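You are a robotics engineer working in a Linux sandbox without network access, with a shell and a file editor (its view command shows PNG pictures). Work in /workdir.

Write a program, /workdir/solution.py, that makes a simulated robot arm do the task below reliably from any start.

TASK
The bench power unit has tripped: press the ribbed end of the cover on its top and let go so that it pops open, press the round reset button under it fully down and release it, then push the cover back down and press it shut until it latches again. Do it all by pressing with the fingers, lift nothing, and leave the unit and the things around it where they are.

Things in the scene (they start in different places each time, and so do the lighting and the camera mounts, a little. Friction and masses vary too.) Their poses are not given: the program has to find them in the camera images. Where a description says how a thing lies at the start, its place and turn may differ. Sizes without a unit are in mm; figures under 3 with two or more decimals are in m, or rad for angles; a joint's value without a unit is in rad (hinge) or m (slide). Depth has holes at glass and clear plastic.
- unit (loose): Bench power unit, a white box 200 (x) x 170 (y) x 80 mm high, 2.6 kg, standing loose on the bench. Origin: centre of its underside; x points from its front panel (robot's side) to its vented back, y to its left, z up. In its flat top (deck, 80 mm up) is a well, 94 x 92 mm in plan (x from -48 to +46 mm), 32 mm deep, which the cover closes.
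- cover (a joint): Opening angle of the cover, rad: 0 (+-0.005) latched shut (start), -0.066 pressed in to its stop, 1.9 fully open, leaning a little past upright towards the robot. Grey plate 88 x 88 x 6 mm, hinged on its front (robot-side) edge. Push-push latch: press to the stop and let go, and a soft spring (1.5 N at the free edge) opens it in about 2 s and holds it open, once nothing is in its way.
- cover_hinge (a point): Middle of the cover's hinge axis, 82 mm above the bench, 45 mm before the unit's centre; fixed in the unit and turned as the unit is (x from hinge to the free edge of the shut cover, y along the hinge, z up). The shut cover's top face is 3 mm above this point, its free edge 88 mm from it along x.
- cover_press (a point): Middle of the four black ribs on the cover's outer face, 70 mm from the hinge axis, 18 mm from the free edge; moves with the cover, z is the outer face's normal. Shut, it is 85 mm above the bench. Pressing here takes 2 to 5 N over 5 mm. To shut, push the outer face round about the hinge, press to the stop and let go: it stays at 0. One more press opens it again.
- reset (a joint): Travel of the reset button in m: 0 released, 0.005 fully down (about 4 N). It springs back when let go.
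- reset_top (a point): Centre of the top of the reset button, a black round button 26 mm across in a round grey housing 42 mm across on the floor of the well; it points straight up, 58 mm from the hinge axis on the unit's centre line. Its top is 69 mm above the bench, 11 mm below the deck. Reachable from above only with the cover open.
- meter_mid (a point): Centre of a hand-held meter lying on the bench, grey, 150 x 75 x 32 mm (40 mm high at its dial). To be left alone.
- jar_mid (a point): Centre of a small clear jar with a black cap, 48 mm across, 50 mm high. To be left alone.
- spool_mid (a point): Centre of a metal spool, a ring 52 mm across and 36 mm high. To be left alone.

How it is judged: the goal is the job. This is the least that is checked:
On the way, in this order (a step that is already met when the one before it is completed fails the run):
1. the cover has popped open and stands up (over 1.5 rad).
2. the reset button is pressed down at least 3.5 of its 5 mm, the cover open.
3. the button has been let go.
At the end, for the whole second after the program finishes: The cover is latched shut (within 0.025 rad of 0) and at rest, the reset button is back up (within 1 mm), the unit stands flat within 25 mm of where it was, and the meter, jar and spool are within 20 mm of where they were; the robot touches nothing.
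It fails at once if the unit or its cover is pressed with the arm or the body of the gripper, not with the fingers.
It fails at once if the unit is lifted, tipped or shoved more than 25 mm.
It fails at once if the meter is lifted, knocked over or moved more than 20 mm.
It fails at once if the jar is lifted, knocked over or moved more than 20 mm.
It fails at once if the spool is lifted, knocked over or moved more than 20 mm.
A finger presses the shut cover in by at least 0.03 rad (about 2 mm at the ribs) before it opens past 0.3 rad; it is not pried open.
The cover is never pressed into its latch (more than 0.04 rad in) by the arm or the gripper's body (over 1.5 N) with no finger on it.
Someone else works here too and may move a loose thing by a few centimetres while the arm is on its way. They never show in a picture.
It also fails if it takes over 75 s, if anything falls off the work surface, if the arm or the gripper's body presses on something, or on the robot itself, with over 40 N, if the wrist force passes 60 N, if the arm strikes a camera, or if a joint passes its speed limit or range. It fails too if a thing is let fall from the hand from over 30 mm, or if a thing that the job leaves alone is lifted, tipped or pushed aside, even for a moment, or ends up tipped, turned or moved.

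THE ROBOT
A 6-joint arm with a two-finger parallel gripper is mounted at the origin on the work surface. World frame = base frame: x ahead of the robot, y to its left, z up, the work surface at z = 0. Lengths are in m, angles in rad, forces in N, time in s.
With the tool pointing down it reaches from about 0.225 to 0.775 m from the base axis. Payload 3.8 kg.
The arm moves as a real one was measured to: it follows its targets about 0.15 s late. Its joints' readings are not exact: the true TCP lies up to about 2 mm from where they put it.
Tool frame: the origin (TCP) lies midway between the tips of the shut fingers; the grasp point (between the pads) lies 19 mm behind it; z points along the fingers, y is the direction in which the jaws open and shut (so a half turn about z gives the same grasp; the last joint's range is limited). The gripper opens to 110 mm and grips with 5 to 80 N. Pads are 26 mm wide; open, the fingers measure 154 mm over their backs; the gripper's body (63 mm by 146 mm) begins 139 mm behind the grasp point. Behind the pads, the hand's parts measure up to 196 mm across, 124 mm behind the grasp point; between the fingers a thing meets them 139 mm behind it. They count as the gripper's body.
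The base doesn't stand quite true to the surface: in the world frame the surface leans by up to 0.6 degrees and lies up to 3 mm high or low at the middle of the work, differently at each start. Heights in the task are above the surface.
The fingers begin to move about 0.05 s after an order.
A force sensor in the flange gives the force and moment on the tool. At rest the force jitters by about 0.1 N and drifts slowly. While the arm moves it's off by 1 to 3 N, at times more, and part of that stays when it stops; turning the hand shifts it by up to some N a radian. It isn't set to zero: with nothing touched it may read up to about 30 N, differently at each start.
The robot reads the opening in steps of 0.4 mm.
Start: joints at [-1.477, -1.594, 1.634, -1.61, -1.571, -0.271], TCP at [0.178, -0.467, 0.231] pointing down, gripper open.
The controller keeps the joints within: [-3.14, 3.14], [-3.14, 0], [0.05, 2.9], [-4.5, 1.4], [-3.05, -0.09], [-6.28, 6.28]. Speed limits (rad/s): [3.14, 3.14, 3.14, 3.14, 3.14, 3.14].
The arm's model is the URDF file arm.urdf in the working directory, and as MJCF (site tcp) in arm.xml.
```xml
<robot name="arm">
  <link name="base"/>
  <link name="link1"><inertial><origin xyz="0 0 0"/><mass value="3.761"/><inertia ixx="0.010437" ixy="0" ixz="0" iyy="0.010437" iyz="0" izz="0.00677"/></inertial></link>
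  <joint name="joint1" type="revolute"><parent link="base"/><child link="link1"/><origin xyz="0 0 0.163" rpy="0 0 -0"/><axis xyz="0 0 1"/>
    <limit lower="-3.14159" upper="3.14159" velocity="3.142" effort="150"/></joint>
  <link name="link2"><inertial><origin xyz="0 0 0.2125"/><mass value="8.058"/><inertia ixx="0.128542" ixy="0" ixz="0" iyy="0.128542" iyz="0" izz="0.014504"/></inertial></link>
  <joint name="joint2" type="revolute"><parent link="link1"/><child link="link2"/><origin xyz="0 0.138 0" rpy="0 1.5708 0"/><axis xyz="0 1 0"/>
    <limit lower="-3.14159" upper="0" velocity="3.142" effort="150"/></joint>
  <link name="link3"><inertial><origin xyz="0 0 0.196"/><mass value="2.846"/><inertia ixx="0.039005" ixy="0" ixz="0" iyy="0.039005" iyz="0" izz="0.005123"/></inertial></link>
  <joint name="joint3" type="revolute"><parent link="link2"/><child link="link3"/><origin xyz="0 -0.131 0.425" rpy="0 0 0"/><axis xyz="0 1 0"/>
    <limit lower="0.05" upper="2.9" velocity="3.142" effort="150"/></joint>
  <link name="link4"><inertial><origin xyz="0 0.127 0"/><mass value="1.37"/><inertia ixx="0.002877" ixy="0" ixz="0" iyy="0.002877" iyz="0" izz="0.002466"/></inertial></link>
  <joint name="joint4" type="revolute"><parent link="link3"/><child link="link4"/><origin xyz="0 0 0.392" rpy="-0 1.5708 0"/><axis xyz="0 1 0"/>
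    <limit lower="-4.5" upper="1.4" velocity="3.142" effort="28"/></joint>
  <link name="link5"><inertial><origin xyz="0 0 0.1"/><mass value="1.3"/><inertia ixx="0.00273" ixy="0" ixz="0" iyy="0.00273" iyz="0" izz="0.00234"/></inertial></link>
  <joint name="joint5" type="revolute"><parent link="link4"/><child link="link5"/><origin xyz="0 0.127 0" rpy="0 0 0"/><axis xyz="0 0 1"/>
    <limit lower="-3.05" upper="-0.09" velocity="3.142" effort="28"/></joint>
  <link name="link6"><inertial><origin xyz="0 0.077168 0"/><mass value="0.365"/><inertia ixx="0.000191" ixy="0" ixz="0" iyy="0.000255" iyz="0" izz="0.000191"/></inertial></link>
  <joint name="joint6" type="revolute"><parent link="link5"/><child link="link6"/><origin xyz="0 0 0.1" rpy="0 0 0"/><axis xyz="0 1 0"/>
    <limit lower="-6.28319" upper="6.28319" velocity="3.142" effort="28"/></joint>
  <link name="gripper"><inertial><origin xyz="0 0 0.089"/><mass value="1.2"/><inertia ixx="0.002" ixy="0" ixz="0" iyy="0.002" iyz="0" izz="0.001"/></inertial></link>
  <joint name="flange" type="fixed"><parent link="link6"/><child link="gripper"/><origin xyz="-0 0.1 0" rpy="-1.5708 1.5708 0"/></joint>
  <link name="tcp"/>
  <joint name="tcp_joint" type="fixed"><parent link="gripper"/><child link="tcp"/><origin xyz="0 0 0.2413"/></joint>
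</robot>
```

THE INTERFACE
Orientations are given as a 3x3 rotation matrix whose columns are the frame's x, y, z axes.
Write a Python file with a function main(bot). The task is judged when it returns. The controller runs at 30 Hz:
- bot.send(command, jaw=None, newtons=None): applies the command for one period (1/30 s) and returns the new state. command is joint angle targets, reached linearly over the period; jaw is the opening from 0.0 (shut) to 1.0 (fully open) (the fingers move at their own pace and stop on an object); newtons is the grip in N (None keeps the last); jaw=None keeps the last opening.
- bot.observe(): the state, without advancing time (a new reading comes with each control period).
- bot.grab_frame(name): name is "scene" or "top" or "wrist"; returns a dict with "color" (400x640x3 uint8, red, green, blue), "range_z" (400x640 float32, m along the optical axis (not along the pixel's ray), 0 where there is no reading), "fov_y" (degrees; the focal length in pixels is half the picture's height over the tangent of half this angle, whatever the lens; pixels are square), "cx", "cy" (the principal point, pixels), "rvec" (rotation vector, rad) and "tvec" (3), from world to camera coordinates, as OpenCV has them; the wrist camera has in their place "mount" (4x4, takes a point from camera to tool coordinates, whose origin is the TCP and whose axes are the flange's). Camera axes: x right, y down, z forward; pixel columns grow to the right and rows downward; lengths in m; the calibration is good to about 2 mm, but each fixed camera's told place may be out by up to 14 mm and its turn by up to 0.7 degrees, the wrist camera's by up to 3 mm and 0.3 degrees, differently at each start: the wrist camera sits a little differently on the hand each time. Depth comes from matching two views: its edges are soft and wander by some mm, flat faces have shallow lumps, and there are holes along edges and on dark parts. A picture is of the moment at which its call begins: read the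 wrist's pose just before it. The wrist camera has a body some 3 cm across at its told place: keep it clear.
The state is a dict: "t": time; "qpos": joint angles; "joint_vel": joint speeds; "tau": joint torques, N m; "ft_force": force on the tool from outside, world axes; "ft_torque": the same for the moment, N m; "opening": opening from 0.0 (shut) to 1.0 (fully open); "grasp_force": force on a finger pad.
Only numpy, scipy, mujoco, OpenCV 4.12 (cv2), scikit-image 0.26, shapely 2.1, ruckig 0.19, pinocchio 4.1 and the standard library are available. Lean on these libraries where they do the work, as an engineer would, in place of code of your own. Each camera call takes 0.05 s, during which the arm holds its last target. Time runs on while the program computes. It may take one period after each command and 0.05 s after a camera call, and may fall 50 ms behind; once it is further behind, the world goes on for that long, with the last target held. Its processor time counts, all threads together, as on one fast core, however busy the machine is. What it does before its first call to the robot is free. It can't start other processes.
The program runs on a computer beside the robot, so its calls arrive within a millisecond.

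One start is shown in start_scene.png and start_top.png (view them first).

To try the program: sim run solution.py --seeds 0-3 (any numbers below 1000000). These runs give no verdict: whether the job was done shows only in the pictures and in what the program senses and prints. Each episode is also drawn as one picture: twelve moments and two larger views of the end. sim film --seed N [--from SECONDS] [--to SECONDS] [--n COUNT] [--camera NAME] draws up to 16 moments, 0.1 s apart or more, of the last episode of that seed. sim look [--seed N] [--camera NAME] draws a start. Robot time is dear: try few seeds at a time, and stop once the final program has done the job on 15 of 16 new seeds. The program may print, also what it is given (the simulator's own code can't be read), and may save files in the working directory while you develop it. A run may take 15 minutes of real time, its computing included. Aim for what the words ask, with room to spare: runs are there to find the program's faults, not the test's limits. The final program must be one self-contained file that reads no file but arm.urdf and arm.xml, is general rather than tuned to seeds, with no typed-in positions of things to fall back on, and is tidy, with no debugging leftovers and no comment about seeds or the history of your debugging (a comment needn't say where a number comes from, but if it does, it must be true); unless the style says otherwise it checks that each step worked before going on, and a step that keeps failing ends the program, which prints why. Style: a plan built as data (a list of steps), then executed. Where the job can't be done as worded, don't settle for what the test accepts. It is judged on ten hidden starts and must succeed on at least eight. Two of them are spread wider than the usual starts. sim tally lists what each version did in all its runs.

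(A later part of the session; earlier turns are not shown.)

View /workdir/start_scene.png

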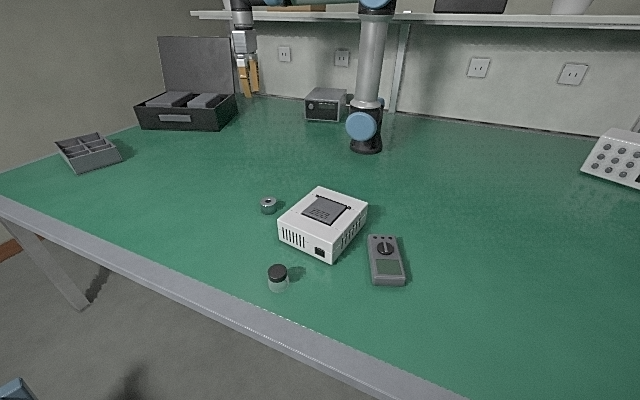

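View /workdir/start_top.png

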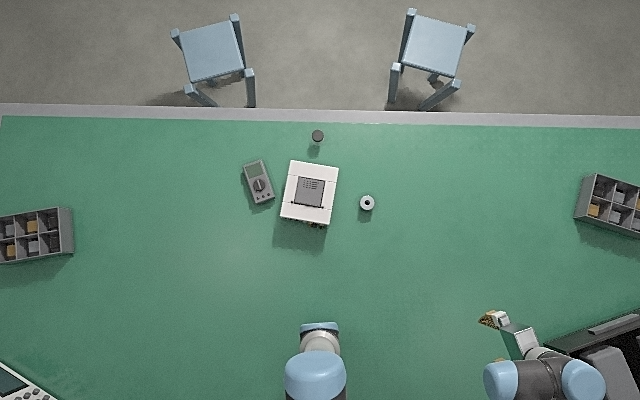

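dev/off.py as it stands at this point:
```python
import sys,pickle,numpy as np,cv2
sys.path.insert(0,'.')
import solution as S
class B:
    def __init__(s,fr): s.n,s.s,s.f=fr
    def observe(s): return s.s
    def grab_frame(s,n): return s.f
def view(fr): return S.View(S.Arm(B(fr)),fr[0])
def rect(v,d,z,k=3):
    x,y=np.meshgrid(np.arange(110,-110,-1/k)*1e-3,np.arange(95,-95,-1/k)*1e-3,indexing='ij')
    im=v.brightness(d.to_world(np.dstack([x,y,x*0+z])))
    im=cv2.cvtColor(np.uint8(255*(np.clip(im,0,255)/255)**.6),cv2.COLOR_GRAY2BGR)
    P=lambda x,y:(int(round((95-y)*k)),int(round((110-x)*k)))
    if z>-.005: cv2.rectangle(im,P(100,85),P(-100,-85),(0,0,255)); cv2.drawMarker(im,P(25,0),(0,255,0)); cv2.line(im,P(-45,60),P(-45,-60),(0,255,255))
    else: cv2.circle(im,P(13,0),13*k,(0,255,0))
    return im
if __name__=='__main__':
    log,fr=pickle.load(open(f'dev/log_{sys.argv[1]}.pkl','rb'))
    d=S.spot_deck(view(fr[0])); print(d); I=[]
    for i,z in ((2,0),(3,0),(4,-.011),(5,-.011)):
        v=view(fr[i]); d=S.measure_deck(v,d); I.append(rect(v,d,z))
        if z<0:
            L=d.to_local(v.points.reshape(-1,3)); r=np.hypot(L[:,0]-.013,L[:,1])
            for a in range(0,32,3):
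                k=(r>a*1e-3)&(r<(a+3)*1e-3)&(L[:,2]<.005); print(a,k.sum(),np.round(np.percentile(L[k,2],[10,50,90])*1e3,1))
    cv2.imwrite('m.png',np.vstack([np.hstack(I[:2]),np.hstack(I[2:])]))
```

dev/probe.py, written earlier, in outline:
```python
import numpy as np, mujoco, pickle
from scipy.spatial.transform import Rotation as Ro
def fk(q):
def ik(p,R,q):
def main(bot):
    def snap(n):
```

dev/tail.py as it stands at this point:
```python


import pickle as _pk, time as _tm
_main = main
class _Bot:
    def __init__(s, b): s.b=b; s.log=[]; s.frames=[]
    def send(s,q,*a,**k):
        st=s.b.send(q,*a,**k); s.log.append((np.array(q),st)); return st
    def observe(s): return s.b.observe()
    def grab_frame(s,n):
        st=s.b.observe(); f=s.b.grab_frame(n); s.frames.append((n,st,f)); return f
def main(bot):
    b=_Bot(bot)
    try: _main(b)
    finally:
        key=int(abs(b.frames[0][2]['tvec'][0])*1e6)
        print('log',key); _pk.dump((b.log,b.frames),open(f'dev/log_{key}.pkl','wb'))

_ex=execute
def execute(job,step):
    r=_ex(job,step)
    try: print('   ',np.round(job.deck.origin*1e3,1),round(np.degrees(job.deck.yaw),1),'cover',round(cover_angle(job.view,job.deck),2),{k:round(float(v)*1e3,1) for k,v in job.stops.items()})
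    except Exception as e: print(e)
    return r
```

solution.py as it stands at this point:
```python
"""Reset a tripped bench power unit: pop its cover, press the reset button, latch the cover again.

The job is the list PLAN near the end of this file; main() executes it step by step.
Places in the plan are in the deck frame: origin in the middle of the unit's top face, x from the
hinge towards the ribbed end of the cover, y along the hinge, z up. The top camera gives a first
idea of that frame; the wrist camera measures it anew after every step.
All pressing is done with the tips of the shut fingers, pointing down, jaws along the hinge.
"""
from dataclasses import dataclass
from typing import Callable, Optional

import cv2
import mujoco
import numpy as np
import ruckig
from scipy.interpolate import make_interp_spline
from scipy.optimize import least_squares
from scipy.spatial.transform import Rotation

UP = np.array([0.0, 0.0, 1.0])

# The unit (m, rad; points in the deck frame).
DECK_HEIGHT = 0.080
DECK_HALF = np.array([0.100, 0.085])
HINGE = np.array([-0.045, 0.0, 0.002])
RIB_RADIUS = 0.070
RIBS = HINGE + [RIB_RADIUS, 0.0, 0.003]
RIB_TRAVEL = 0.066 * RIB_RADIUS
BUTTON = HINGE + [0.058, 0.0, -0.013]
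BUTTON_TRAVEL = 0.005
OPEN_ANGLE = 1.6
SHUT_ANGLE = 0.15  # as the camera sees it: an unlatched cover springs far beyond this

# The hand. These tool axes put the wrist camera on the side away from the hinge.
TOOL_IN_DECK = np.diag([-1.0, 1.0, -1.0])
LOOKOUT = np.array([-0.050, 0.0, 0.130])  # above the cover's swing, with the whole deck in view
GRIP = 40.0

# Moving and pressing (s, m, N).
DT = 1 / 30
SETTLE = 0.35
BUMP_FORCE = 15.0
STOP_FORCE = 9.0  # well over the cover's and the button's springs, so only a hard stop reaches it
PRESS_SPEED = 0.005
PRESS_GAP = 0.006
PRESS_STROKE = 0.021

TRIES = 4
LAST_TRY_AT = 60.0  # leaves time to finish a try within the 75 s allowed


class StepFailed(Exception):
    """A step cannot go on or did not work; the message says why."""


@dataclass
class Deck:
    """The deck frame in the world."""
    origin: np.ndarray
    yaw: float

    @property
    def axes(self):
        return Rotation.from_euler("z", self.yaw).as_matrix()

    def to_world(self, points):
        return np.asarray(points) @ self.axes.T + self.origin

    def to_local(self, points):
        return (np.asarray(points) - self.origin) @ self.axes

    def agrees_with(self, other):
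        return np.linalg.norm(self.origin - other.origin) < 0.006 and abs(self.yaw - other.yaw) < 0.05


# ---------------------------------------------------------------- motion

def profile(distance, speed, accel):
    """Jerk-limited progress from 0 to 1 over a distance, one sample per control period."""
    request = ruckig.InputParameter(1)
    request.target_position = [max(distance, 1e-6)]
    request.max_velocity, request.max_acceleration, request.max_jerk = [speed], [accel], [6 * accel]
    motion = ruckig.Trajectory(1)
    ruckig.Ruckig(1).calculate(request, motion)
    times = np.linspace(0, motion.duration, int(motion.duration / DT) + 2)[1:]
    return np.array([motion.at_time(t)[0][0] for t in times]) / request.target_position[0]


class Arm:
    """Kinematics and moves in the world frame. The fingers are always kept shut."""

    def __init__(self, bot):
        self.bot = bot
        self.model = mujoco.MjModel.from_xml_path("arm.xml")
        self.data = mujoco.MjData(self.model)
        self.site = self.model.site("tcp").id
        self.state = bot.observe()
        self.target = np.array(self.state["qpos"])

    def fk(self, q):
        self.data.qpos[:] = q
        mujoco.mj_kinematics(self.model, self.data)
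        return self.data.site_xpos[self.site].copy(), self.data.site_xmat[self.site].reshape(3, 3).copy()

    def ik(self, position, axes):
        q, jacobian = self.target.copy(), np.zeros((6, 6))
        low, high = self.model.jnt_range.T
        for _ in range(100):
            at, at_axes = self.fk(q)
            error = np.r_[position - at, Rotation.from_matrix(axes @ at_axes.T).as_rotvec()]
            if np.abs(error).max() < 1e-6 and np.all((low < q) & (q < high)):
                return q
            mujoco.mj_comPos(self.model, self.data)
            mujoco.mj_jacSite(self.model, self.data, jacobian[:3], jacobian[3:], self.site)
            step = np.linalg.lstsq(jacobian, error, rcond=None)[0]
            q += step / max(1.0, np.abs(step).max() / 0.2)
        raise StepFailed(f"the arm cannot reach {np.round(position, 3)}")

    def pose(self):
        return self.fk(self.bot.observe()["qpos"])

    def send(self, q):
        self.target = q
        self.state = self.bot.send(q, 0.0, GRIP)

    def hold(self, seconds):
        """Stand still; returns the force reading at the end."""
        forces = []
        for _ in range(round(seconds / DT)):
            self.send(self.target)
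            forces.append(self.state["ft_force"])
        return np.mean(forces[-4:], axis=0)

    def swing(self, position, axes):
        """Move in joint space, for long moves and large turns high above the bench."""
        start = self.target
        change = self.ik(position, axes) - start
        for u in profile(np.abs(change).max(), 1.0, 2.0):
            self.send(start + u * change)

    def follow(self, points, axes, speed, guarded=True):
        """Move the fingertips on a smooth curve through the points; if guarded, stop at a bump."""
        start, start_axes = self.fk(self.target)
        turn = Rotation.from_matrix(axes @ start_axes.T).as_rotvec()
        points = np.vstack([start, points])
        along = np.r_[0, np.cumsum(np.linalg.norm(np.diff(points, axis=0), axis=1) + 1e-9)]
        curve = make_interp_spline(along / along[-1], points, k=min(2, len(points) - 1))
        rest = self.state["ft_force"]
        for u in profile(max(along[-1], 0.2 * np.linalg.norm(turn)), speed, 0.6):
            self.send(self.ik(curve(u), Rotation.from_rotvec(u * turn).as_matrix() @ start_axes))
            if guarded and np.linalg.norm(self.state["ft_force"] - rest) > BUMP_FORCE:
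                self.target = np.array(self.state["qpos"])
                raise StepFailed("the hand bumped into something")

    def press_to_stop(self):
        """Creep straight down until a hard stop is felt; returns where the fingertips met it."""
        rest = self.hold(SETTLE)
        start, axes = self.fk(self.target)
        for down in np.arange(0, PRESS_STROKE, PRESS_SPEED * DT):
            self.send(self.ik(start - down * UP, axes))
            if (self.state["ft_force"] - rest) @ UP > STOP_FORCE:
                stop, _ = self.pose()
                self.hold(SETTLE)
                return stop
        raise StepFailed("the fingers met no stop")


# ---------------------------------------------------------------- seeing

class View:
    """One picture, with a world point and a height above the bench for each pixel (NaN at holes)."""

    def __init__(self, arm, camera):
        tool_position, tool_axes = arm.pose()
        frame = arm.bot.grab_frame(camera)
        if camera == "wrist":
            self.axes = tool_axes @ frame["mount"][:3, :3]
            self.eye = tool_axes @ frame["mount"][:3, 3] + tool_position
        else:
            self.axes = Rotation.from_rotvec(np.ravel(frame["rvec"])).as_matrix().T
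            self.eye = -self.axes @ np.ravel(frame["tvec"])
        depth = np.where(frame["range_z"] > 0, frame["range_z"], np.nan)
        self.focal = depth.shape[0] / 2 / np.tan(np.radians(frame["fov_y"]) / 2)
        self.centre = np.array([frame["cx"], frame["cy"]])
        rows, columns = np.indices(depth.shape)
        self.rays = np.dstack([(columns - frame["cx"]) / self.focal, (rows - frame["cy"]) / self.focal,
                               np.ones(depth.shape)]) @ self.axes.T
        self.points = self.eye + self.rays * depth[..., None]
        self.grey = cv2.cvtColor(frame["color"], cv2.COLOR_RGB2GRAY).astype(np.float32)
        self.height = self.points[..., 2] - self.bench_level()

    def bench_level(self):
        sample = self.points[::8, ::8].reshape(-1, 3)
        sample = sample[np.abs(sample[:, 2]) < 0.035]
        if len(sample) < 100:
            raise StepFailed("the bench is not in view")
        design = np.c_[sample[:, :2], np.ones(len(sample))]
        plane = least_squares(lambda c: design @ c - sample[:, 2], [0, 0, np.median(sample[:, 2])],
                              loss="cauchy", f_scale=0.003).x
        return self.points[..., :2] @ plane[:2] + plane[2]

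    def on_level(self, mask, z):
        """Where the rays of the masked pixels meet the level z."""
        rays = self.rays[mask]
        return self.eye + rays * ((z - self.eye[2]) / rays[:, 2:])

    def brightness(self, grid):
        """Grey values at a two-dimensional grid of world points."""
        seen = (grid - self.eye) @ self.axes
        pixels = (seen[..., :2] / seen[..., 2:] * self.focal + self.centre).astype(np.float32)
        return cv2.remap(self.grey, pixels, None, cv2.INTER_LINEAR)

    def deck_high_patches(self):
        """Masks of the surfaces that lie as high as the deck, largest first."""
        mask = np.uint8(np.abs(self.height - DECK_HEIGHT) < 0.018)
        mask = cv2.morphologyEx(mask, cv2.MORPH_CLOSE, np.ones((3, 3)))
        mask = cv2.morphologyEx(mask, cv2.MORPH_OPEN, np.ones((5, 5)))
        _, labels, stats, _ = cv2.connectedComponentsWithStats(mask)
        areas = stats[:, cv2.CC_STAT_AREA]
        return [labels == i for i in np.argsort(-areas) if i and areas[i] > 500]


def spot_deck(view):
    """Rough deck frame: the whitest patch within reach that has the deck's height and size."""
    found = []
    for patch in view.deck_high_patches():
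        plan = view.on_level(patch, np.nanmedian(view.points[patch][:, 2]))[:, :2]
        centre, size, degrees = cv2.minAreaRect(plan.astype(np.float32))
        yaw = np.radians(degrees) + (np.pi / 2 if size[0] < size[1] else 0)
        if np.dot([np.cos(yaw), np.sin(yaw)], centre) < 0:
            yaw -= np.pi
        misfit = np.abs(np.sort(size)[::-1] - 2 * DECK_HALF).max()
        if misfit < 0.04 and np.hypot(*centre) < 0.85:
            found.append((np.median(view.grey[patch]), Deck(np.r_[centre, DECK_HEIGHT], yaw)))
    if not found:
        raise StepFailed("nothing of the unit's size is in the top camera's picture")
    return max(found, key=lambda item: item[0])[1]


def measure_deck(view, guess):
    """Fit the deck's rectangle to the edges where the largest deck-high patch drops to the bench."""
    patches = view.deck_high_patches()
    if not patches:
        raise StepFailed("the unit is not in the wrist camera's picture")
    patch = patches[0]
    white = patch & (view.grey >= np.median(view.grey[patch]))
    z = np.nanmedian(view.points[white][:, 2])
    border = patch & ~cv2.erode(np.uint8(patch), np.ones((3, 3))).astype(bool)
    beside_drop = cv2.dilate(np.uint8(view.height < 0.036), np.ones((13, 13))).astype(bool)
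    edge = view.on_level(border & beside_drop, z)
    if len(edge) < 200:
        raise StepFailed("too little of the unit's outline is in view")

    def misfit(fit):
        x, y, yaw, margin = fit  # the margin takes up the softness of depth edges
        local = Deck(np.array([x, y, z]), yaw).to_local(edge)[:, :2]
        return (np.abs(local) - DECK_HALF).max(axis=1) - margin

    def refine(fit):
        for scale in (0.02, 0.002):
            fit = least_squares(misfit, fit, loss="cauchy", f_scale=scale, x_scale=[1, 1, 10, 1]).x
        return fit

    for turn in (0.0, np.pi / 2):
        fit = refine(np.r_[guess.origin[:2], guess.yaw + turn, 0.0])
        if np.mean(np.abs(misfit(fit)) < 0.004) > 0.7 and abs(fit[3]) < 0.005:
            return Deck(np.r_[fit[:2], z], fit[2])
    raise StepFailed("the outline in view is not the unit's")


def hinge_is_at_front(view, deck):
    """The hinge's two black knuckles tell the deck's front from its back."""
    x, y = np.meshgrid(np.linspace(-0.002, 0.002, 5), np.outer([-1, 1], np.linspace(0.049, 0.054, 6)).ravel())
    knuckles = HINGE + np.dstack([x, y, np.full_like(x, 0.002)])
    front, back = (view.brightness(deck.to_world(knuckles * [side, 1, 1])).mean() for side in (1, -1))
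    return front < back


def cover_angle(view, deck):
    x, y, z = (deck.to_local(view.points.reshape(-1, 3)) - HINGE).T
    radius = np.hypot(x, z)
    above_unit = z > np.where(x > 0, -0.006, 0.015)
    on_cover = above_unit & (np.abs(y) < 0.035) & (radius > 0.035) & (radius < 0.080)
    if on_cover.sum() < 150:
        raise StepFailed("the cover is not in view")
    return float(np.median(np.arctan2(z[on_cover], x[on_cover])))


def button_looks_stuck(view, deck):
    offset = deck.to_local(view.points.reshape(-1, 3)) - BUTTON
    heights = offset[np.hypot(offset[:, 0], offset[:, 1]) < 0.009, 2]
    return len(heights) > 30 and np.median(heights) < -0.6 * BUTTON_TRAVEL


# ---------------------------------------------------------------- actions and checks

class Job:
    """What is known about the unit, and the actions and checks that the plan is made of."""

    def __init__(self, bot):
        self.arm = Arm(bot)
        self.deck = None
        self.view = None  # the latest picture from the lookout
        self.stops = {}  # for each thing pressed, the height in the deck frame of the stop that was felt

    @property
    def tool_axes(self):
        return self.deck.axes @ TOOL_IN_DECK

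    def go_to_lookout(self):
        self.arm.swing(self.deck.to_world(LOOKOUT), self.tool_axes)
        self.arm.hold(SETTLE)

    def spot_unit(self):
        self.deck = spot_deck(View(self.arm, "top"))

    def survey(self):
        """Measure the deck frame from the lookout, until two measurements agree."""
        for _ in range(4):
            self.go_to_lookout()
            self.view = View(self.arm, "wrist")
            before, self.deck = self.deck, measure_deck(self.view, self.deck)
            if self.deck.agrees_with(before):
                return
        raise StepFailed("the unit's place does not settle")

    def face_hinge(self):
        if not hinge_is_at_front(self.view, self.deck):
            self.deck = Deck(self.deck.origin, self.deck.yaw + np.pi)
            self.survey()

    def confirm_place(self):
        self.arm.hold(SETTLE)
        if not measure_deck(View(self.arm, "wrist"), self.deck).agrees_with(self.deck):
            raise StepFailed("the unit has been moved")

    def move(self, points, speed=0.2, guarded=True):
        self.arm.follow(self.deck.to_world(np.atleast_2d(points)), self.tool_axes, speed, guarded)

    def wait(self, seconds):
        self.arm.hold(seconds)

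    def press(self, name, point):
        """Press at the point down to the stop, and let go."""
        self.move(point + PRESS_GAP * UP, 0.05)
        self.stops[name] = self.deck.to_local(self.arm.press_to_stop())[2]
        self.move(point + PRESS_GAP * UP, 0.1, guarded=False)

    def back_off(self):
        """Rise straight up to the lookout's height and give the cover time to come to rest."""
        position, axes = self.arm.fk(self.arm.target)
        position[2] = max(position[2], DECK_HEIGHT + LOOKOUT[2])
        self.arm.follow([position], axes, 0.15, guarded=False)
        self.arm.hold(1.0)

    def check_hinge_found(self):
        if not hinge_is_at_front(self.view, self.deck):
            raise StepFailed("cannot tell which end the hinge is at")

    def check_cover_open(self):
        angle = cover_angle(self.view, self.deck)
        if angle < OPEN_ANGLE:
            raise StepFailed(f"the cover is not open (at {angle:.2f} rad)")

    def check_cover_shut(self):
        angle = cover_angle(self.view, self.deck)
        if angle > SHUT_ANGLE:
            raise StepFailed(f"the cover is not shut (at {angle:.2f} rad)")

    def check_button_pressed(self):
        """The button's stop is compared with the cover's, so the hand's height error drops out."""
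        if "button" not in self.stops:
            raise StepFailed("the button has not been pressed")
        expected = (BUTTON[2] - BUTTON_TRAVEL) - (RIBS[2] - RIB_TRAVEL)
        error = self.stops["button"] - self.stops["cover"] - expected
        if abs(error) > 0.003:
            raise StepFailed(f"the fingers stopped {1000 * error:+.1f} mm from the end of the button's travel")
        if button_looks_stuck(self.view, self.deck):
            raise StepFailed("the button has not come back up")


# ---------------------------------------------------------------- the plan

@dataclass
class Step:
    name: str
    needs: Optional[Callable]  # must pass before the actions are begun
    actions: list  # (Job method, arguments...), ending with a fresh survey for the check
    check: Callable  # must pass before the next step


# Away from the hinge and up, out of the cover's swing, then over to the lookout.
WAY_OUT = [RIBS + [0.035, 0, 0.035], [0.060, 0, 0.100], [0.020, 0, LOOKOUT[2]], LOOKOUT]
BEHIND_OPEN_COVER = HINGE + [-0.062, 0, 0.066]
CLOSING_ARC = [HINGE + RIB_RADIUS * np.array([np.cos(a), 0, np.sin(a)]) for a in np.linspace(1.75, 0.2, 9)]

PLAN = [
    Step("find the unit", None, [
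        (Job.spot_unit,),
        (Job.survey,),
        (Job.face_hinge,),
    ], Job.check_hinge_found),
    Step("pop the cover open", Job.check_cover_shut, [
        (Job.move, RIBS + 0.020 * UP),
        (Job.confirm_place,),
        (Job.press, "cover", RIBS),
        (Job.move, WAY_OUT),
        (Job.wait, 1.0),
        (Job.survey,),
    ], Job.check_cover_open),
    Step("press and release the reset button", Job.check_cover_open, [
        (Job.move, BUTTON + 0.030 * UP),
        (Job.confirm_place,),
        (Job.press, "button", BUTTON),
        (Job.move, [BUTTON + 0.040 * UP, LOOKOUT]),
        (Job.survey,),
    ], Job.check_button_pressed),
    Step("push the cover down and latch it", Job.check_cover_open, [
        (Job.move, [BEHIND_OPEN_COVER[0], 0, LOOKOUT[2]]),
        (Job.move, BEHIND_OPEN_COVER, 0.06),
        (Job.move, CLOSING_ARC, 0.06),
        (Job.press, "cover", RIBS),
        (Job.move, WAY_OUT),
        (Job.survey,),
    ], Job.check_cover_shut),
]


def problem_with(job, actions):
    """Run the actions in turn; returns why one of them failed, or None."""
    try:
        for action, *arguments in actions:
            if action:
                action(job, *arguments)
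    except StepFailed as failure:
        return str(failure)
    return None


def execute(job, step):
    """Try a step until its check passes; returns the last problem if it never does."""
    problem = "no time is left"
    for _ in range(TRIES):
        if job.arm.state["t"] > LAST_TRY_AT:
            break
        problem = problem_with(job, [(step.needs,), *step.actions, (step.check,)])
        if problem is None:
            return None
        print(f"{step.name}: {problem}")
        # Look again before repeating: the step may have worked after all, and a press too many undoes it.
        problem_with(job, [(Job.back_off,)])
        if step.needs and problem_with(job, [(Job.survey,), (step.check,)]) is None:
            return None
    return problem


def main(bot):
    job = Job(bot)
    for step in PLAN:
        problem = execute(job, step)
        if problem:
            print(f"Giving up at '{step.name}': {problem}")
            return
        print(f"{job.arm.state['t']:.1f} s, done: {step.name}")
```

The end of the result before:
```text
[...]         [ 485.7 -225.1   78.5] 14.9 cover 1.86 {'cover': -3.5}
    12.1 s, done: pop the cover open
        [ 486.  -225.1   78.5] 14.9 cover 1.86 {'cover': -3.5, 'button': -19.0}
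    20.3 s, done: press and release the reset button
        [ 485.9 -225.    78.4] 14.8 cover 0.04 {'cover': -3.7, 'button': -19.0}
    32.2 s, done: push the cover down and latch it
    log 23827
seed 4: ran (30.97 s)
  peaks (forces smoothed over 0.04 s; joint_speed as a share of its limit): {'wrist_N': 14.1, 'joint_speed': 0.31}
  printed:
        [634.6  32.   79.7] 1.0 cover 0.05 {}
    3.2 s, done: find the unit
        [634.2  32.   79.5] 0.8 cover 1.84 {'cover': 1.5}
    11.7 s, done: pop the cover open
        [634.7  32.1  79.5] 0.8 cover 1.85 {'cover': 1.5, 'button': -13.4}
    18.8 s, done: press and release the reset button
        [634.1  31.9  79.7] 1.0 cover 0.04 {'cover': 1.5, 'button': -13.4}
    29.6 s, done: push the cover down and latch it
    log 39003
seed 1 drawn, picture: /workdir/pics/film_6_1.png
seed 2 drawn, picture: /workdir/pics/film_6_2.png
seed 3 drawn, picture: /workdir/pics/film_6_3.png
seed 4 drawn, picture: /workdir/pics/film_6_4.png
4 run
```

```bash
cd /workdir; sim film --seed 3 --from 21 --to 31 --n 12 --camera scene; python3 - <<'E'
import sys,pickle,numpy as np
sys.path.insert(0,'dev')
from off import *
from probe import fk
for key in (53036,11794,23827,39003):
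    log,fr=pickle.load(open(f'dev/log_{key}.pkl','rb'))
    c=S.spot_deck(view(fr[0])); d=S.measure_deck(view(fr[-1]),c)
    print(key,'coarse err',np.round(d.to_local(c.origin)*1e3,1),round(c.yaw-d.yaw,3))
    t=np.array([s['t'] for q,s in log]); F=np.array([s['ft_force'] for q,s in log]); P=d.to_local([fk(s['qpos'])[0] for q,s in log])
    F=(F-F[np.searchsorted(t,3.5)])@d.axes
    k=(P[:,2]>.012)&(t>3.5); print(' max force away from presses',np.abs(F[k]).max(0).round(1),'max dt',np.diff(t).max().round(2))
E
```

View /workdir/pics/film_6_4.png

```text
picture: /workdir/pics/part_0_3.png
53036 coarse err [-7.5 17.9 -0.7] -0.016
 max force away from presses [3.  2.4 2.3] max dt 0.08
11794 coarse err [3.5 7.2 0.7] -0.016
 max force away from presses [2.6 3.6 3.7] max dt 0.08
23827 coarse err [-3.8 -5.1  1.6] -0.013
 max force away from presses [2.4 2.2 2.2] max dt 0.08
39003 coarse err [-10.4   5.6   0.3] -0.02
 max force away from presses [3.1 2.4 3.6] max dt 0.08
```

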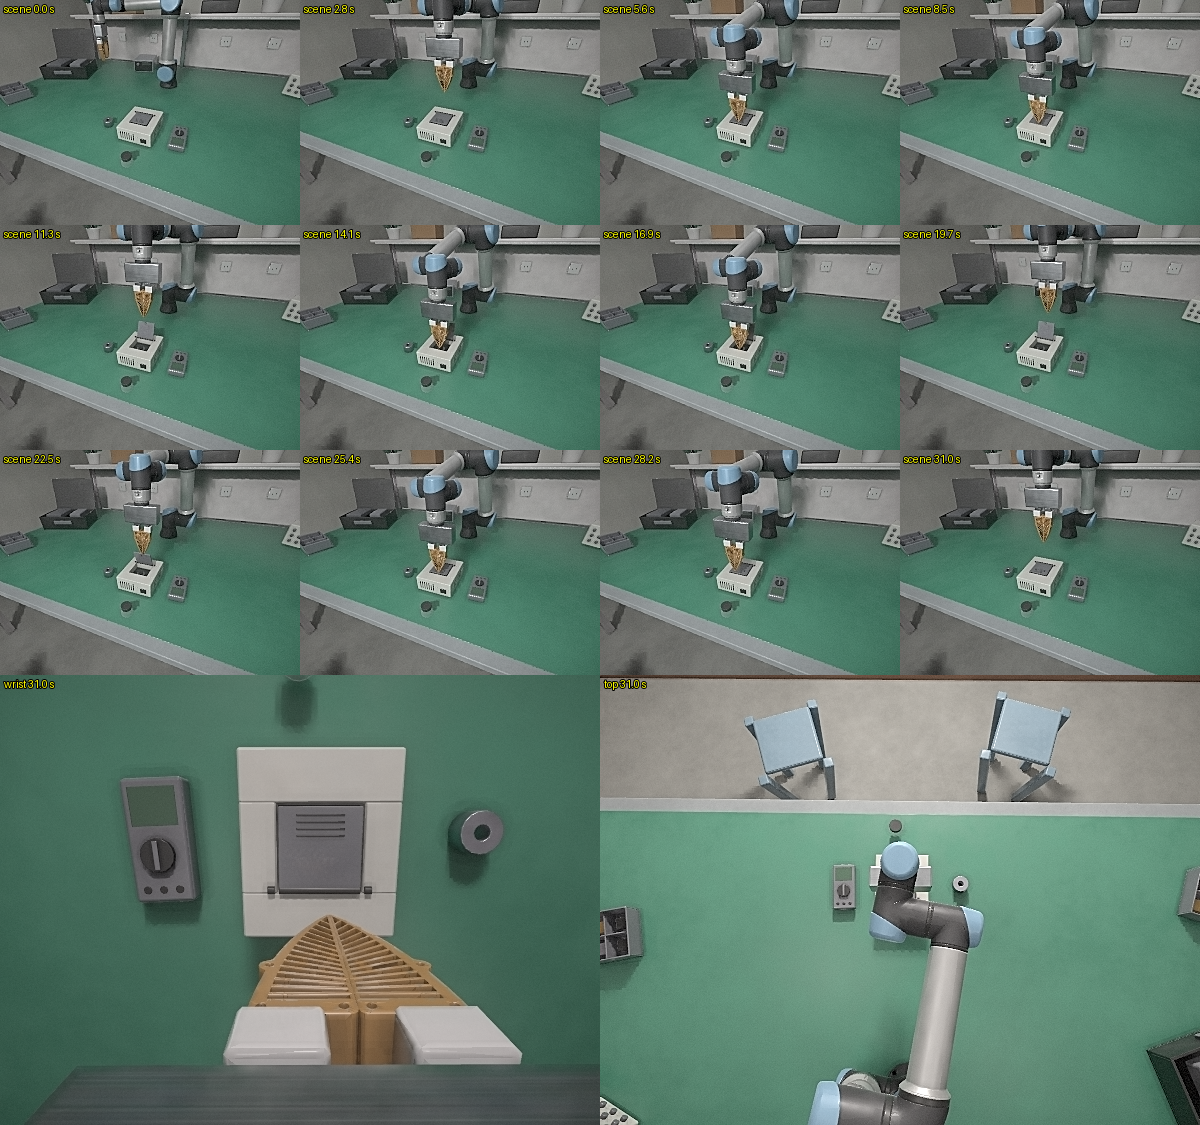

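```bash
cd /workdir; python3 - <<'E'
s=open('solution.py').read()
def rep(a,b):
    global s
    assert s.count(a)==1,a
    s=s.replace(a,b)
rep("from typing import Callable, Optional","from typing import Callable")
rep('''        self.target = np.array(self.state["qpos"])

    def fk''','''        self.home = self.target = np.array(self.state["qpos"])

    def fk''')
rep('''    def swing(self, position, axes):
        """Move in joint space, for long moves and large turns high above the bench."""
        start = self.target
        change = self.ik(position, axes) - start
''','''    def swing(self, q):
        """Move in joint space, for long moves and large turns high above the bench."""
        start = self.target
        change = q - start
''')
rep('''        if np.mean(np.abs(misfit(fit)) < 0.004) > 0.7 and abs(fit[3]) < 0.005:
            return Deck(np.r_[fit[:2], z], fit[2])
''','''        if np.mean(np.abs(misfit(fit)) < 0.004) > 0.7 and abs(fit[3]) < 0.005:
            half_turns = round((fit[2] - guess.yaw) / np.pi)  # the outline alone cannot tell front from back
            return Deck(np.r_[fit[:2], z], fit[2] - half_turns * np.pi)
''')
rep("# for each thing pressed, the height in the deck frame of the stop that was felt","# for each thing pressed, where in the world the fingertips met its stop")
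rep('''    def go_to_lookout(self):
        self.arm.swing(self.deck.to_world(LOOKOUT), self.tool_axes)
        self.arm.hold(SETTLE)

    def spot_unit(self):
''','''    def spot_unit(self):
        self.arm.swing(self.arm.home)  # out of the top camera's way
''')
rep('''        for _ in range(4):
            self.go_to_lookout()
''','''        if self.deck is None:
            raise StepFailed("the unit has not been spotted")
        for _ in range(4):
            self.arm.swing(self.arm.ik(self.deck.to_world(LOOKOUT), self.tool_axes))
            self.arm.hold(SETTLE)
''')
rep("self.deck.to_local(self.arm.press_to_stop())[2]","self.arm.press_to_stop()")
a=s.index('        if "button" not in self.stops'); b=s.index("        if button_looks_stuck(self.view")
s=s[:a]+'''        if not {"cover", "button"} <= self.stops.keys():
            raise StepFailed("no stop has been felt")
        if np.linalg.norm((self.deck.to_local(self.stops["button"]) - BUTTON)[:2]) > 0.008:
            raise StepFailed("the fingers came down beside the button")
        expected = (BUTTON[2] - BUTTON_TRAVEL) - (RIBS[2] - RIB_TRAVEL)
        error = self.stops["button"][2] - self.stops["cover"][2] - expected
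        if not -0.006 < error < 0.003:
            raise StepFailed(f"the fingers stopped {1000 * error:+.1f} mm from the end of the button's travel")
'''+s[b:]
rep("    needs: Optional[Callable]  # must pass before the actions are begun\n","")
rep('"find the unit", None, [','"find the unit", [')
rep('"pop the cover open", Job.check_cover_shut, [','"pop the cover open", [\n        (Job.check_cover_shut,),')
rep('reset button", Job.check_cover_open, [','reset button", [\n        (Job.check_cover_open,),')
rep('latch it", Job.check_cover_open, [','latch it", [\n        (Job.check_cover_open,),')
rep('''            if action:
                action(job, *arguments)
''','''            action(job, *arguments)
''')
rep("[(step.needs,), *step.actions, (step.check,)]","[*step.actions, (step.check,)]")
rep('''        problem_with(job, [(Job.back_off,)])
        if step.needs and problem_with(job, [(Job.survey,), (step.check,)]) is None:
''','''        if problem_with(job, [(Job.back_off,), (Job.survey,), (step.check,)]) is None:
''')
open('solution.py','w').write(s)
t=open('dev/tail.py').read().replace("round(float(v)*1e3,1)","np.round(job.deck.to_local(v)*1e3,1).tolist()")
open('dev/tail.py','w').write(t)
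E
cat > dev/faults.py <<'E'

_sd=spot_deck
def spot_deck(v):
    d=_sd(v); return Deck(d.origin+[.035,-.03,0],d.yaw+np.pi+.15)
_once=set()
def _shift(job,k,d):
    if k not in _once: _once.add(k); job.deck=Deck(job.deck.to_world(d),job.deck.yaw)
def _weak(job,name,point):
    if 'w' in _once: return Job.press(job,name,point)
    _once.add('w'); job.move(point+.002*UP,.05); job.wait(.4); job.move(point+.006*UP)
PLAN[1].actions.insert(1,(_shift,'a',[.02,.025,0]))
PLAN[2].actions.insert(3,(_shift,'b',[0,.028,0]))
PLAN[3].actions[4]=(_weak,'cover',RIBS)
E
cat solution.py dev/tail.py dev/faults.py > dev/faulty.py; sim run dev/faulty.py --seeds 5
```

```text
seed 5: ran (42.53 s)
  peaks (forces smoothed over 0.04 s; joint_speed as a share of its limit): {'wrist_N': 0.69, 'joint_speed': 0.32}
  printed:
    find the unit: the arm cannot reach [0.433 0.141 0.21 ]
    find the unit: the arm cannot reach [0.433 0.141 0.21 ]
    find the unit: the arm cannot reach [0.433 0.141 0.21 ]
    find the unit: the arm cannot reach [0.433 0.141 0.21 ]
        [480.6 124.   79.8] 340.5 cover 0.05 {}
    Giving up at 'find the unit': the arm cannot reach [0.433 0.141 0.21 ]
    log 31413
seed 5 drawn, picture: /workdir/pics/film_7_5.png
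1 run
```

```bash
cd /workdir; python3 - <<'E'
s=open('solution.py').read()
def rep(a,b):
    global s
    assert s.count(a)==1,a
    s=s.replace(a,b)
rep('''    def ik(self, position, axes):
        q, jacobian = self.target.copy(), np.zeros((6, 6))
''','''    def ik(self, position, axes, near=None):
        """Joint angles for a tool pose, near the given ones (by default the present target)."""
        q, jacobian = np.array(self.target if near is None else near), np.zeros((6, 6))
''')
rep("self.deck.to_world(LOOKOUT), self.tool_axes))","self.deck.to_world(LOOKOUT), self.tool_axes, near=self.arm.home))")
open('solution.py','w').write(s)
import numpy as np, solution as S
class B:
    def observe(s): return {'qpos':[-1.477,-1.594,1.634,-1.61,-1.571,-.271]}
a=S.Arm(B()); bad=[];zmin=1;Q=[]
for r in (.33,.5,.72):
  for b in np.radians([-55,-25,0,25,55]):
    for y in np.radians(np.arange(-180,180,20)):
      d=S.Deck(np.array([r*np.cos(b),r*np.sin(b),.08]),y); R=d.axes@S.TOOL_IN_DECK
      try:
        q=a.ik(d.to_world(S.LOOKOUT),R,a.home); Q.append(q)
        zmin=min(zmin,*[a.fk(a.home+u*(q-a.home))[0][2] for u in np.linspace(0,1,11)])
        for p in [*S.WAY_OUT,S.BUTTON,S.BEHIND_OPEN_COVER]: a.ik(d.to_world(p),R,q)
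      except S.StepFailed: bad.append((r,round(np.degrees(b)),round(np.degrees(y))))
print(bad,zmin,np.min(Q,0).round(2),np.max(Q,0).round(2))
E
cat solution.py dev/tail.py dev/faults.py > dev/faulty.py; sim run dev/faulty.py --seeds 5
```

```text
[] 0.2099993049462279 [-1.55 -2.18  0.72 -1.66 -1.57 -3.13] [ 0.84 -0.88  2.08 -1.41 -1.57  4.89]
seed 5: ran (67.18 s)
  peaks (forces smoothed over 0.04 s; joint_speed as a share of its limit): {'wrist_N': 14.17, 'joint_speed': 0.32}
  printed:
        [485.1 122.5  80. ] 340.5 cover 0.05 {}
    9.9 s, done: find the unit
    pop the cover open: the unit has been moved
        [485.4 122.5  79.9] 340.5 cover 1.84 {'cover': [25.5, -0.0, -1.6]}
    25.0 s, done: pop the cover open
    press and release the reset button: the fingers met no stop
        [485.2 122.5  79.9] 340.5 cover 1.83 {'cover': [25.7, 0.1, -1.6], 'button': [13.4, 0.1, -16.7]}
    44.3 s, done: press and release the reset button
    push the cover down and latch it: the cover is not shut (at 1.65 rad)
        [485.3 122.4  80. ] 340.5 cover 0.04 {'cover': [25.5, 0.0, -2.1], 'button': [13.3, 0.1, -16.8]}
    65.8 s, done: push the cover down and latch it
    log 31413
seed 5 drawn, picture: /workdir/pics/film_8_5.png
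1 run
```

```bash
cd /workdir; sed -n 275,450p solution.py; sim run solution.py --seeds 101-104
```

```text
    x, y = np.meshgrid(np.linspace(-0.002, 0.002, 5), np.outer([-1, 1], np.linspace(0.049, 0.054, 6)).ravel())
    knuckles = HINGE + np.dstack([x, y, np.full_like(x, 0.002)])
    front, back = (view.brightness(deck.to_world(knuckles * [side, 1, 1])).mean() for side in (1, -1))
    return front < back


def cover_angle(view, deck):
    x, y, z = (deck.to_local(view.points.reshape(-1, 3)) - HINGE).T
    radius = np.hypot(x, z)
    above_unit = z > np.where(x > 0, -0.006, 0.015)
    on_cover = above_unit & (np.abs(y) < 0.035) & (radius > 0.035) & (radius < 0.080)
    if on_cover.sum() < 150:
        raise StepFailed("the cover is not in view")
    return float(np.median(np.arctan2(z[on_cover], x[on_cover])))


def button_looks_stuck(view, deck):
    offset = deck.to_local(view.points.reshape(-1, 3)) - BUTTON
    heights = offset[np.hypot(offset[:, 0], offset[:, 1]) < 0.009, 2]
    return len(heights) > 30 and np.median(heights) < -0.6 * BUTTON_TRAVEL


# ---------------------------------------------------------------- actions and checks

class Job:
    """What is known about the unit, and the actions and checks that the plan is made of."""

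    def __init__(self, bot):
        self.arm = Arm(bot)
        self.deck = None
        self.view = None  # the latest picture from the lookout
        self.stops = {}  # for each thing pressed, where in the world the fingertips met its stop

    @property
    def tool_axes(self):
        return self.deck.axes @ TOOL_IN_DECK

    def spot_unit(self):
        self.arm.swing(self.arm.home)  # out of the top camera's way
        self.deck = spot_deck(View(self.arm, "top"))

    def survey(self):
        """Measure the deck frame from the lookout, until two measurements agree."""
        if self.deck is None:
            raise StepFailed("the unit has not been spotted")
        for _ in range(4):
            self.arm.swing(self.arm.ik(self.deck.to_world(LOOKOUT), self.tool_axes, near=self.arm.home))
            self.arm.hold(SETTLE)
            self.view = View(self.arm, "wrist")
            before, self.deck = self.deck, measure_deck(self.view, self.deck)
            if self.deck.agrees_with(before):
                return
        raise StepFailed("the unit's place does not settle")

    def face_hinge(self):
        if not hinge_is_at_front(self.view, self.deck):
            self.deck = Deck(self.deck.origin, self.deck.yaw + np.pi)
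            self.survey()

    def confirm_place(self):
        self.arm.hold(SETTLE)
        if not measure_deck(View(self.arm, "wrist"), self.deck).agrees_with(self.deck):
            raise StepFailed("the unit has been moved")

    def move(self, points, speed=0.2, guarded=True):
        self.arm.follow(self.deck.to_world(np.atleast_2d(points)), self.tool_axes, speed, guarded)

    def wait(self, seconds):
        self.arm.hold(seconds)

    def press(self, name, point):
        """Press at the point down to the stop, and let go."""
        self.move(point + PRESS_GAP * UP, 0.05)
        self.stops[name] = self.arm.press_to_stop()
        self.move(point + PRESS_GAP * UP, 0.1, guarded=False)

    def back_off(self):
        """Rise straight up to the lookout's height and give the cover time to come to rest."""
        position, axes = self.arm.fk(self.arm.target)
        position[2] = max(position[2], DECK_HEIGHT + LOOKOUT[2])
        self.arm.follow([position], axes, 0.15, guarded=False)
        self.arm.hold(1.0)

    def check_hinge_found(self):
        if not hinge_is_at_front(self.view, self.deck):
            raise StepFailed("cannot tell which end the hinge is at")

    def check_cover_open(self):
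        angle = cover_angle(self.view, self.deck)
        if angle < OPEN_ANGLE:
            raise StepFailed(f"the cover is not open (at {angle:.2f} rad)")

    def check_cover_shut(self):
        angle = cover_angle(self.view, self.deck)
        if angle > SHUT_ANGLE:
            raise StepFailed(f"the cover is not shut (at {angle:.2f} rad)")

    def check_button_pressed(self):
        """The button's stop is compared with the cover's, so the hand's height error drops out."""
        if not {"cover", "button"} <= self.stops.keys():
            raise StepFailed("no stop has been felt")
        if np.linalg.norm((self.deck.to_local(self.stops["button"]) - BUTTON)[:2]) > 0.008:
            raise StepFailed("the fingers came down beside the button")
        expected = (BUTTON[2] - BUTTON_TRAVEL) - (RIBS[2] - RIB_TRAVEL)
        error = self.stops["button"][2] - self.stops["cover"][2] - expected
        if not -0.006 < error < 0.003:
            raise StepFailed(f"the fingers stopped {1000 * error:+.1f} mm from the end of the button's travel")
        if button_looks_stuck(self.view, self.deck):
            raise StepFailed("the button has not come back up")


# ---------------------------------------------------------------- the plan

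@dataclass
class Step:
    name: str
    actions: list  # (Job method, arguments...), ending with a fresh survey for the check
    check: Callable  # must pass before the next step


# Away from the hinge and up, out of the cover's swing, then over to the lookout.
WAY_OUT = [RIBS + [0.035, 0, 0.035], [0.060, 0, 0.100], [0.020, 0, LOOKOUT[2]], LOOKOUT]
BEHIND_OPEN_COVER = HINGE + [-0.062, 0, 0.066]
CLOSING_ARC = [HINGE + RIB_RADIUS * np.array([np.cos(a), 0, np.sin(a)]) for a in np.linspace(1.75, 0.2, 9)]

PLAN = [
    Step("find the unit", [
        (Job.spot_unit,),
        (Job.survey,),
        (Job.face_hinge,),
    ], Job.check_hinge_found),
    Step("pop the cover open", [
        (Job.check_cover_shut,),
        (Job.move, RIBS + 0.020 * UP),
        (Job.confirm_place,),
        (Job.press, "cover", RIBS),
        (Job.move, WAY_OUT),
        (Job.wait, 1.0),
        (Job.survey,),
    ], Job.check_cover_open),
    Step("press and release the reset button", [
        (Job.check_cover_open,),
        (Job.move, BUTTON + 0.030 * UP),
        (Job.confirm_place,),
        (Job.press, "button", BUTTON),
        (Job.move, [BUTTON + 0.040 * UP, LOOKOUT]),
        (Job.survey,),
    ], Job.check_button_pressed),
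    Step("push the cover down and latch it", [
        (Job.check_cover_open,),
        (Job.move, [BEHIND_OPEN_COVER[0], 0, LOOKOUT[2]]),
        (Job.move, BEHIND_OPEN_COVER, 0.06),
        (Job.move, CLOSING_ARC, 0.06),
        (Job.press, "cover", RIBS),
        (Job.move, WAY_OUT),
        (Job.survey,),
    ], Job.check_cover_shut),
]


def problem_with(job, actions):
    """Run the actions in turn; returns why one of them failed, or None."""
    try:
        for action, *arguments in actions:
            action(job, *arguments)
    except StepFailed as failure:
        return str(failure)
    return None


def execute(job, step):
    """Try a step until its check passes; returns the last problem if it never does."""
    problem = "no time is left"
    for _ in range(TRIES):
        if job.arm.state["t"] > LAST_TRY_AT:
            break
seed 101: ran (33.38 s)
  peaks (forces smoothed over 0.04 s; joint_speed as a share of its limit): {'wrist_N': 13.72, 'joint_speed': 0.32}
  printed:
    2.2 s, done: find the unit
    11.8 s, done: pop the cover open
    20.1 s, done: press and release the reset button
    32.0 s, done: push the cover down and latch it
seed 102: ran (31.73 s)
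  peaks (forces smoothed over 0.04 s; joint_speed as a share of its limit): {'wrist_N': 14.25, 'joint_speed': 0.32}
  printed:
    3.1 s, done: find the unit
    11.9 s, done: pop the cover open
    19.3 s, done: press and release the reset button
    30.4 s, done: push the cover down and latch it
seed 103: ran (33.0 s)
  peaks (forces smoothed over 0.04 s; joint_speed as a share of its limit): {'wrist_N': 14.94, 'joint_speed': 0.31}
  printed:
    2.9 s, done: find the unit
    12.1 s, done: pop the cover open
    20.1 s, done: press and release the reset button
    31.6 s, done: push the cover down and latch it
seed 104: ran (34.67 s)
  peaks (forces smoothed over 0.04 s; joint_speed as a share of its limit): {'wrist_N': 13.3, 'joint_speed': 0.32}
  printed:
    3.4 s, done: find the unit
    13.1 s, done: pop the cover open
    21.3 s, done: press and release the reset button
    33.3 s, done: push the cover down and latch it
seed 101 drawn, picture: /workdir/pics/film_12_101.png
seed 102 drawn, picture: /workdir/pics/film_12_102.png
seed 103 drawn, picture: /workdir/pics/film_12_103.png
seed 104 drawn, picture: /workdir/pics/film_12_104.png
4 run
```

```bash
cd /workdir; sim run solution.py --seeds 105-110 | grep -v drawn
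```

```text
seed 105: ran (33.93 s)
  peaks (forces smoothed over 0.04 s; joint_speed as a share of its limit): {'wrist_N': 13.48, 'joint_speed': 0.32}
  printed:
    3.7 s, done: find the unit
    13.0 s, done: pop the cover open
    20.9 s, done: press and release the reset button
    32.6 s, done: push the cover down and latch it
seed 106: ran (33.67 s)
  peaks (forces smoothed over 0.04 s; joint_speed as a share of its limit): {'wrist_N': 13.54, 'joint_speed': 0.32}
  printed:
    2.7 s, done: find the unit
    12.2 s, done: pop the cover open
    20.4 s, done: press and release the reset button
    32.3 s, done: push the cover down and latch it
seed 107: ran (32.63 s)
  peaks (forces smoothed over 0.04 s; joint_speed as a share of its limit): {'wrist_N': 12.79, 'joint_speed': 0.32}
  printed:
    3.0 s, done: find the unit
    12.1 s, done: pop the cover open
    19.8 s, done: press and release the reset button
    31.3 s, done: push the cover down and latch it
seed 108: ran (31.47 s)
  peaks (forces smoothed over 0.04 s; joint_speed as a share of its limit): {'wrist_N': 14.06, 'joint_speed': 0.32}
  printed:
    3.3 s, done: find the unit
    11.8 s, done: pop the cover open
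    19.1 s, done: press and release the reset button
    30.1 s, done: push the cover down and latch it
seed 109: ran (34.03 s)
  peaks (forces smoothed over 0.04 s; joint_speed as a share of its limit): {'wrist_N': 13.23, 'joint_speed': 0.31}
  printed:
    3.5 s, done: find the unit
    12.8 s, done: pop the cover open
    20.9 s, done: press and release the reset button
    32.7 s, done: push the cover down and latch it
seed 110: ran (33.7 s)
  peaks (forces smoothed over 0.04 s; joint_speed as a share of its limit): {'wrist_N': 15.2, 'joint_speed': 0.32}
  printed:
    3.3 s, done: find the unit
    12.5 s, done: pop the cover open
    20.6 s, done: press and release the reset button
    32.4 s, done: push the cover down and latch it
6 run
```

```bash
cd /workdir; sim run solution.py --seeds 111-116 | grep -v drawn; sim tally; python3 - <<'E'
import cv2,glob,numpy as np
R=[]
for s in range(101,117):
    im=cv2.imread(glob.glob(f'pics/film_*_{s}.png')[0])
    c=lambda r,k:im[r*225+60:r*225+200,k*300+50:k*300+250]
    t=np.hstack([c(0,0),c(1,0),c(2,3),cv2.resize(im[675:,:600],(187,140))]); cv2.putText(t,str(s),(3,14),0,.5,(0,255,255)); R.append(t)
cv2.imwrite('m.png',np.hstack([np.vstack(R[:8]),np.vstack(R[8:])]))
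E
```

View /workdir/m.png

```text
seed 111: ran (32.83 s)
  peaks (forces smoothed over 0.04 s; joint_speed as a share of its limit): {'wrist_N': 14.6, 'joint_speed': 0.31}
  printed:
    2.9 s, done: find the unit
    12.1 s, done: pop the cover open
    19.9 s, done: press and release the reset button
    31.5 s, done: push the cover down and latch it
seed 112: ran (33.67 s)
  peaks (forces smoothed over 0.04 s; joint_speed as a share of its limit): {'wrist_N': 13.85, 'joint_speed': 0.31}
  printed:
    3.5 s, done: find the unit
    12.7 s, done: pop the cover open
    20.6 s, done: press and release the reset button
    32.3 s, done: push the cover down and latch it
seed 113: ran (32.5 s)
  peaks (forces smoothed over 0.04 s; joint_speed as a share of its limit): {'wrist_N': 13.48, 'joint_speed': 0.32}
  printed:
    3.1 s, done: find the unit
    12.1 s, done: pop the cover open
    19.8 s, done: press and release the reset button
    31.1 s, done: push the cover down and latch it
seed 114: ran (33.5 s)
  peaks (forces smoothed over 0.04 s; joint_speed as a share of its limit): {'wrist_N': 13.92, 'joint_speed': 0.32}
  printed:
    3.0 s, done: find the unit
    12.4 s, done: pop the cover open
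    20.4 s, done: press and release the reset button
    32.1 s, done: push the cover down and latch it
seed 115: ran (31.7 s)
  peaks (forces smoothed over 0.04 s; joint_speed as a share of its limit): {'wrist_N': 13.43, 'joint_speed': 0.32}
  printed:
    3.2 s, done: find the unit
    11.9 s, done: pop the cover open
    19.2 s, done: press and release the reset button
    30.4 s, done: push the cover down and latch it
seed 116: ran (33.2 s)
  peaks (forces smoothed over 0.04 s; joint_speed as a share of its limit): {'wrist_N': 13.67, 'joint_speed': 0.32}
  printed:
    3.5 s, done: find the unit
    12.6 s, done: pop the cover open
    20.3 s, done: press and release the reset button
    31.9 s, done: push the cover down and latch it
6 run
version 1, dev/probe.py: 1 runs, on seeds 0; peak wrist force 1 N, highest fall 0 mm, largest shift of a thing to be left alone 0 mm
version 2, dev/logged.py: 1 runs, on seeds 0; peak wrist force 17 N, highest fall 0 mm, largest shift of a thing to be left alone 0 mm
version 3, dev/logged.py: 4 runs, on seeds 1-4; peak wrist force 15 N, highest fall 0 mm, largest shift of a thing to be left alone 0 mm
version 4, dev/faulty.py: 1 runs, on seeds 5; peak wrist force 1 N, highest fall 0 mm, largest shift of a thing to be left alone 0 mm
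version 5, dev/faulty.py: 1 runs, on seeds 5; peak wrist force 14 N, highest fall 0 mm, largest shift of a thing to be left alone 0 mm
version 6, solution.py as it stands: 16 runs, on seeds 101-116; peak wrist force 15 N, highest fall 0 mm, largest shift of a thing to be left alone 0 mm
```

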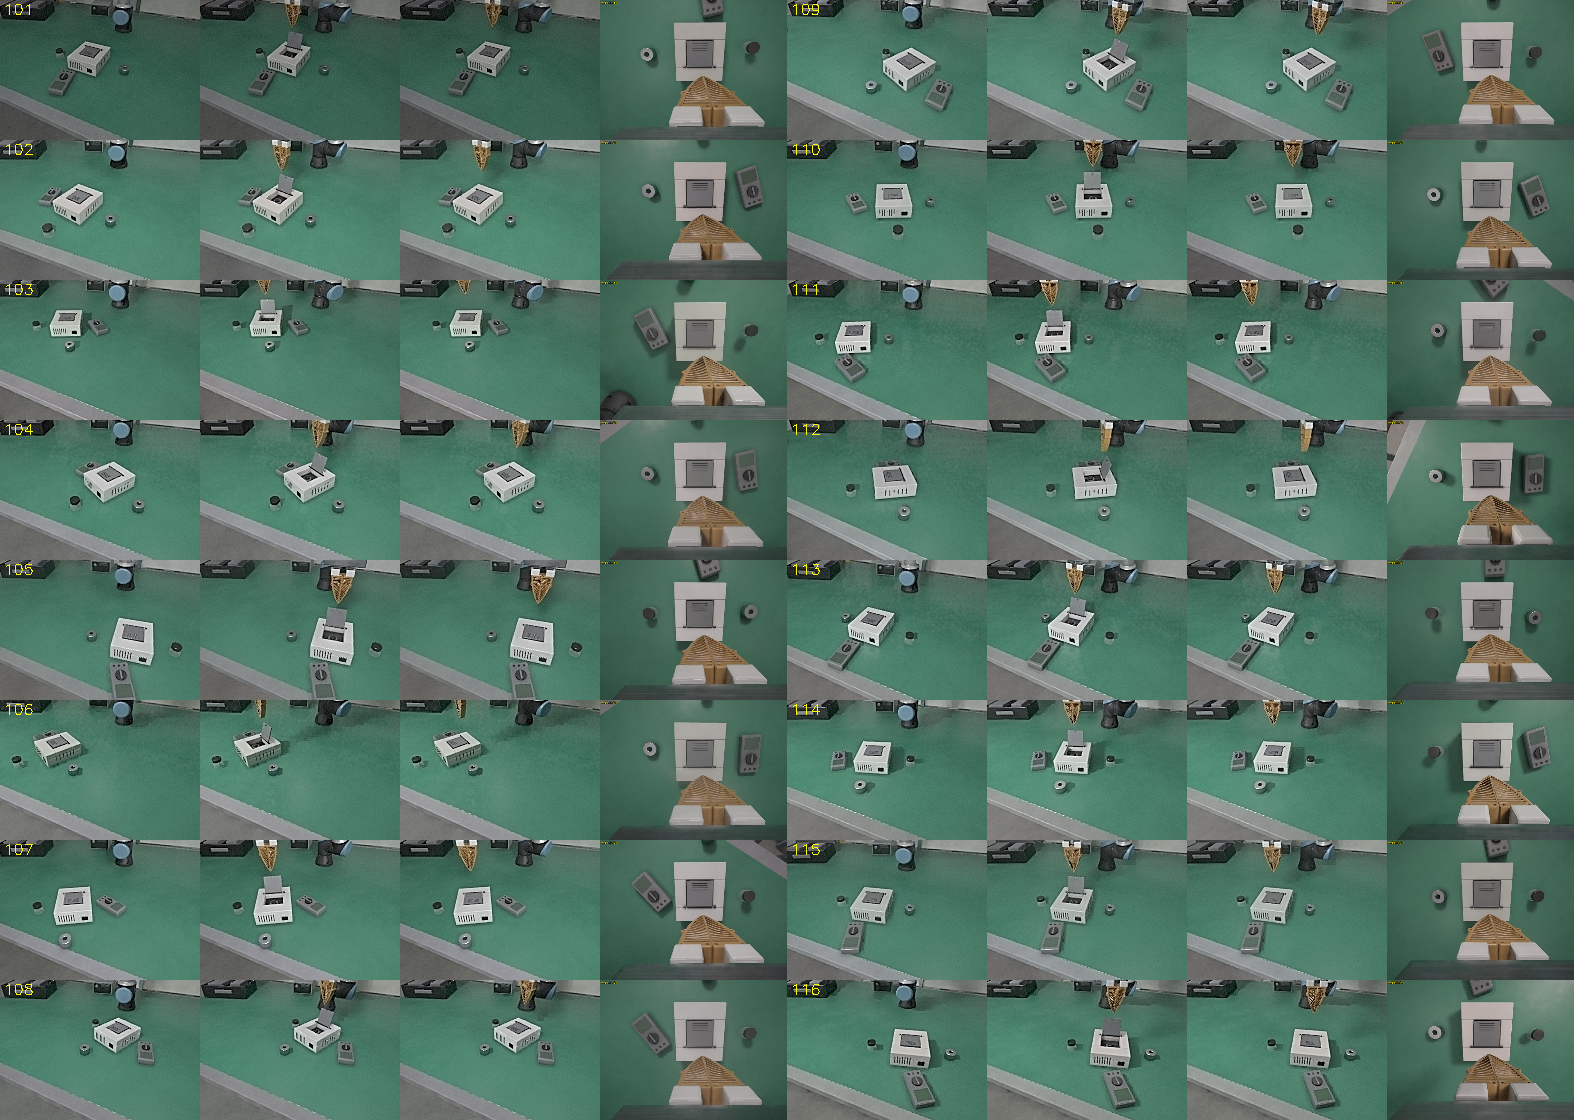

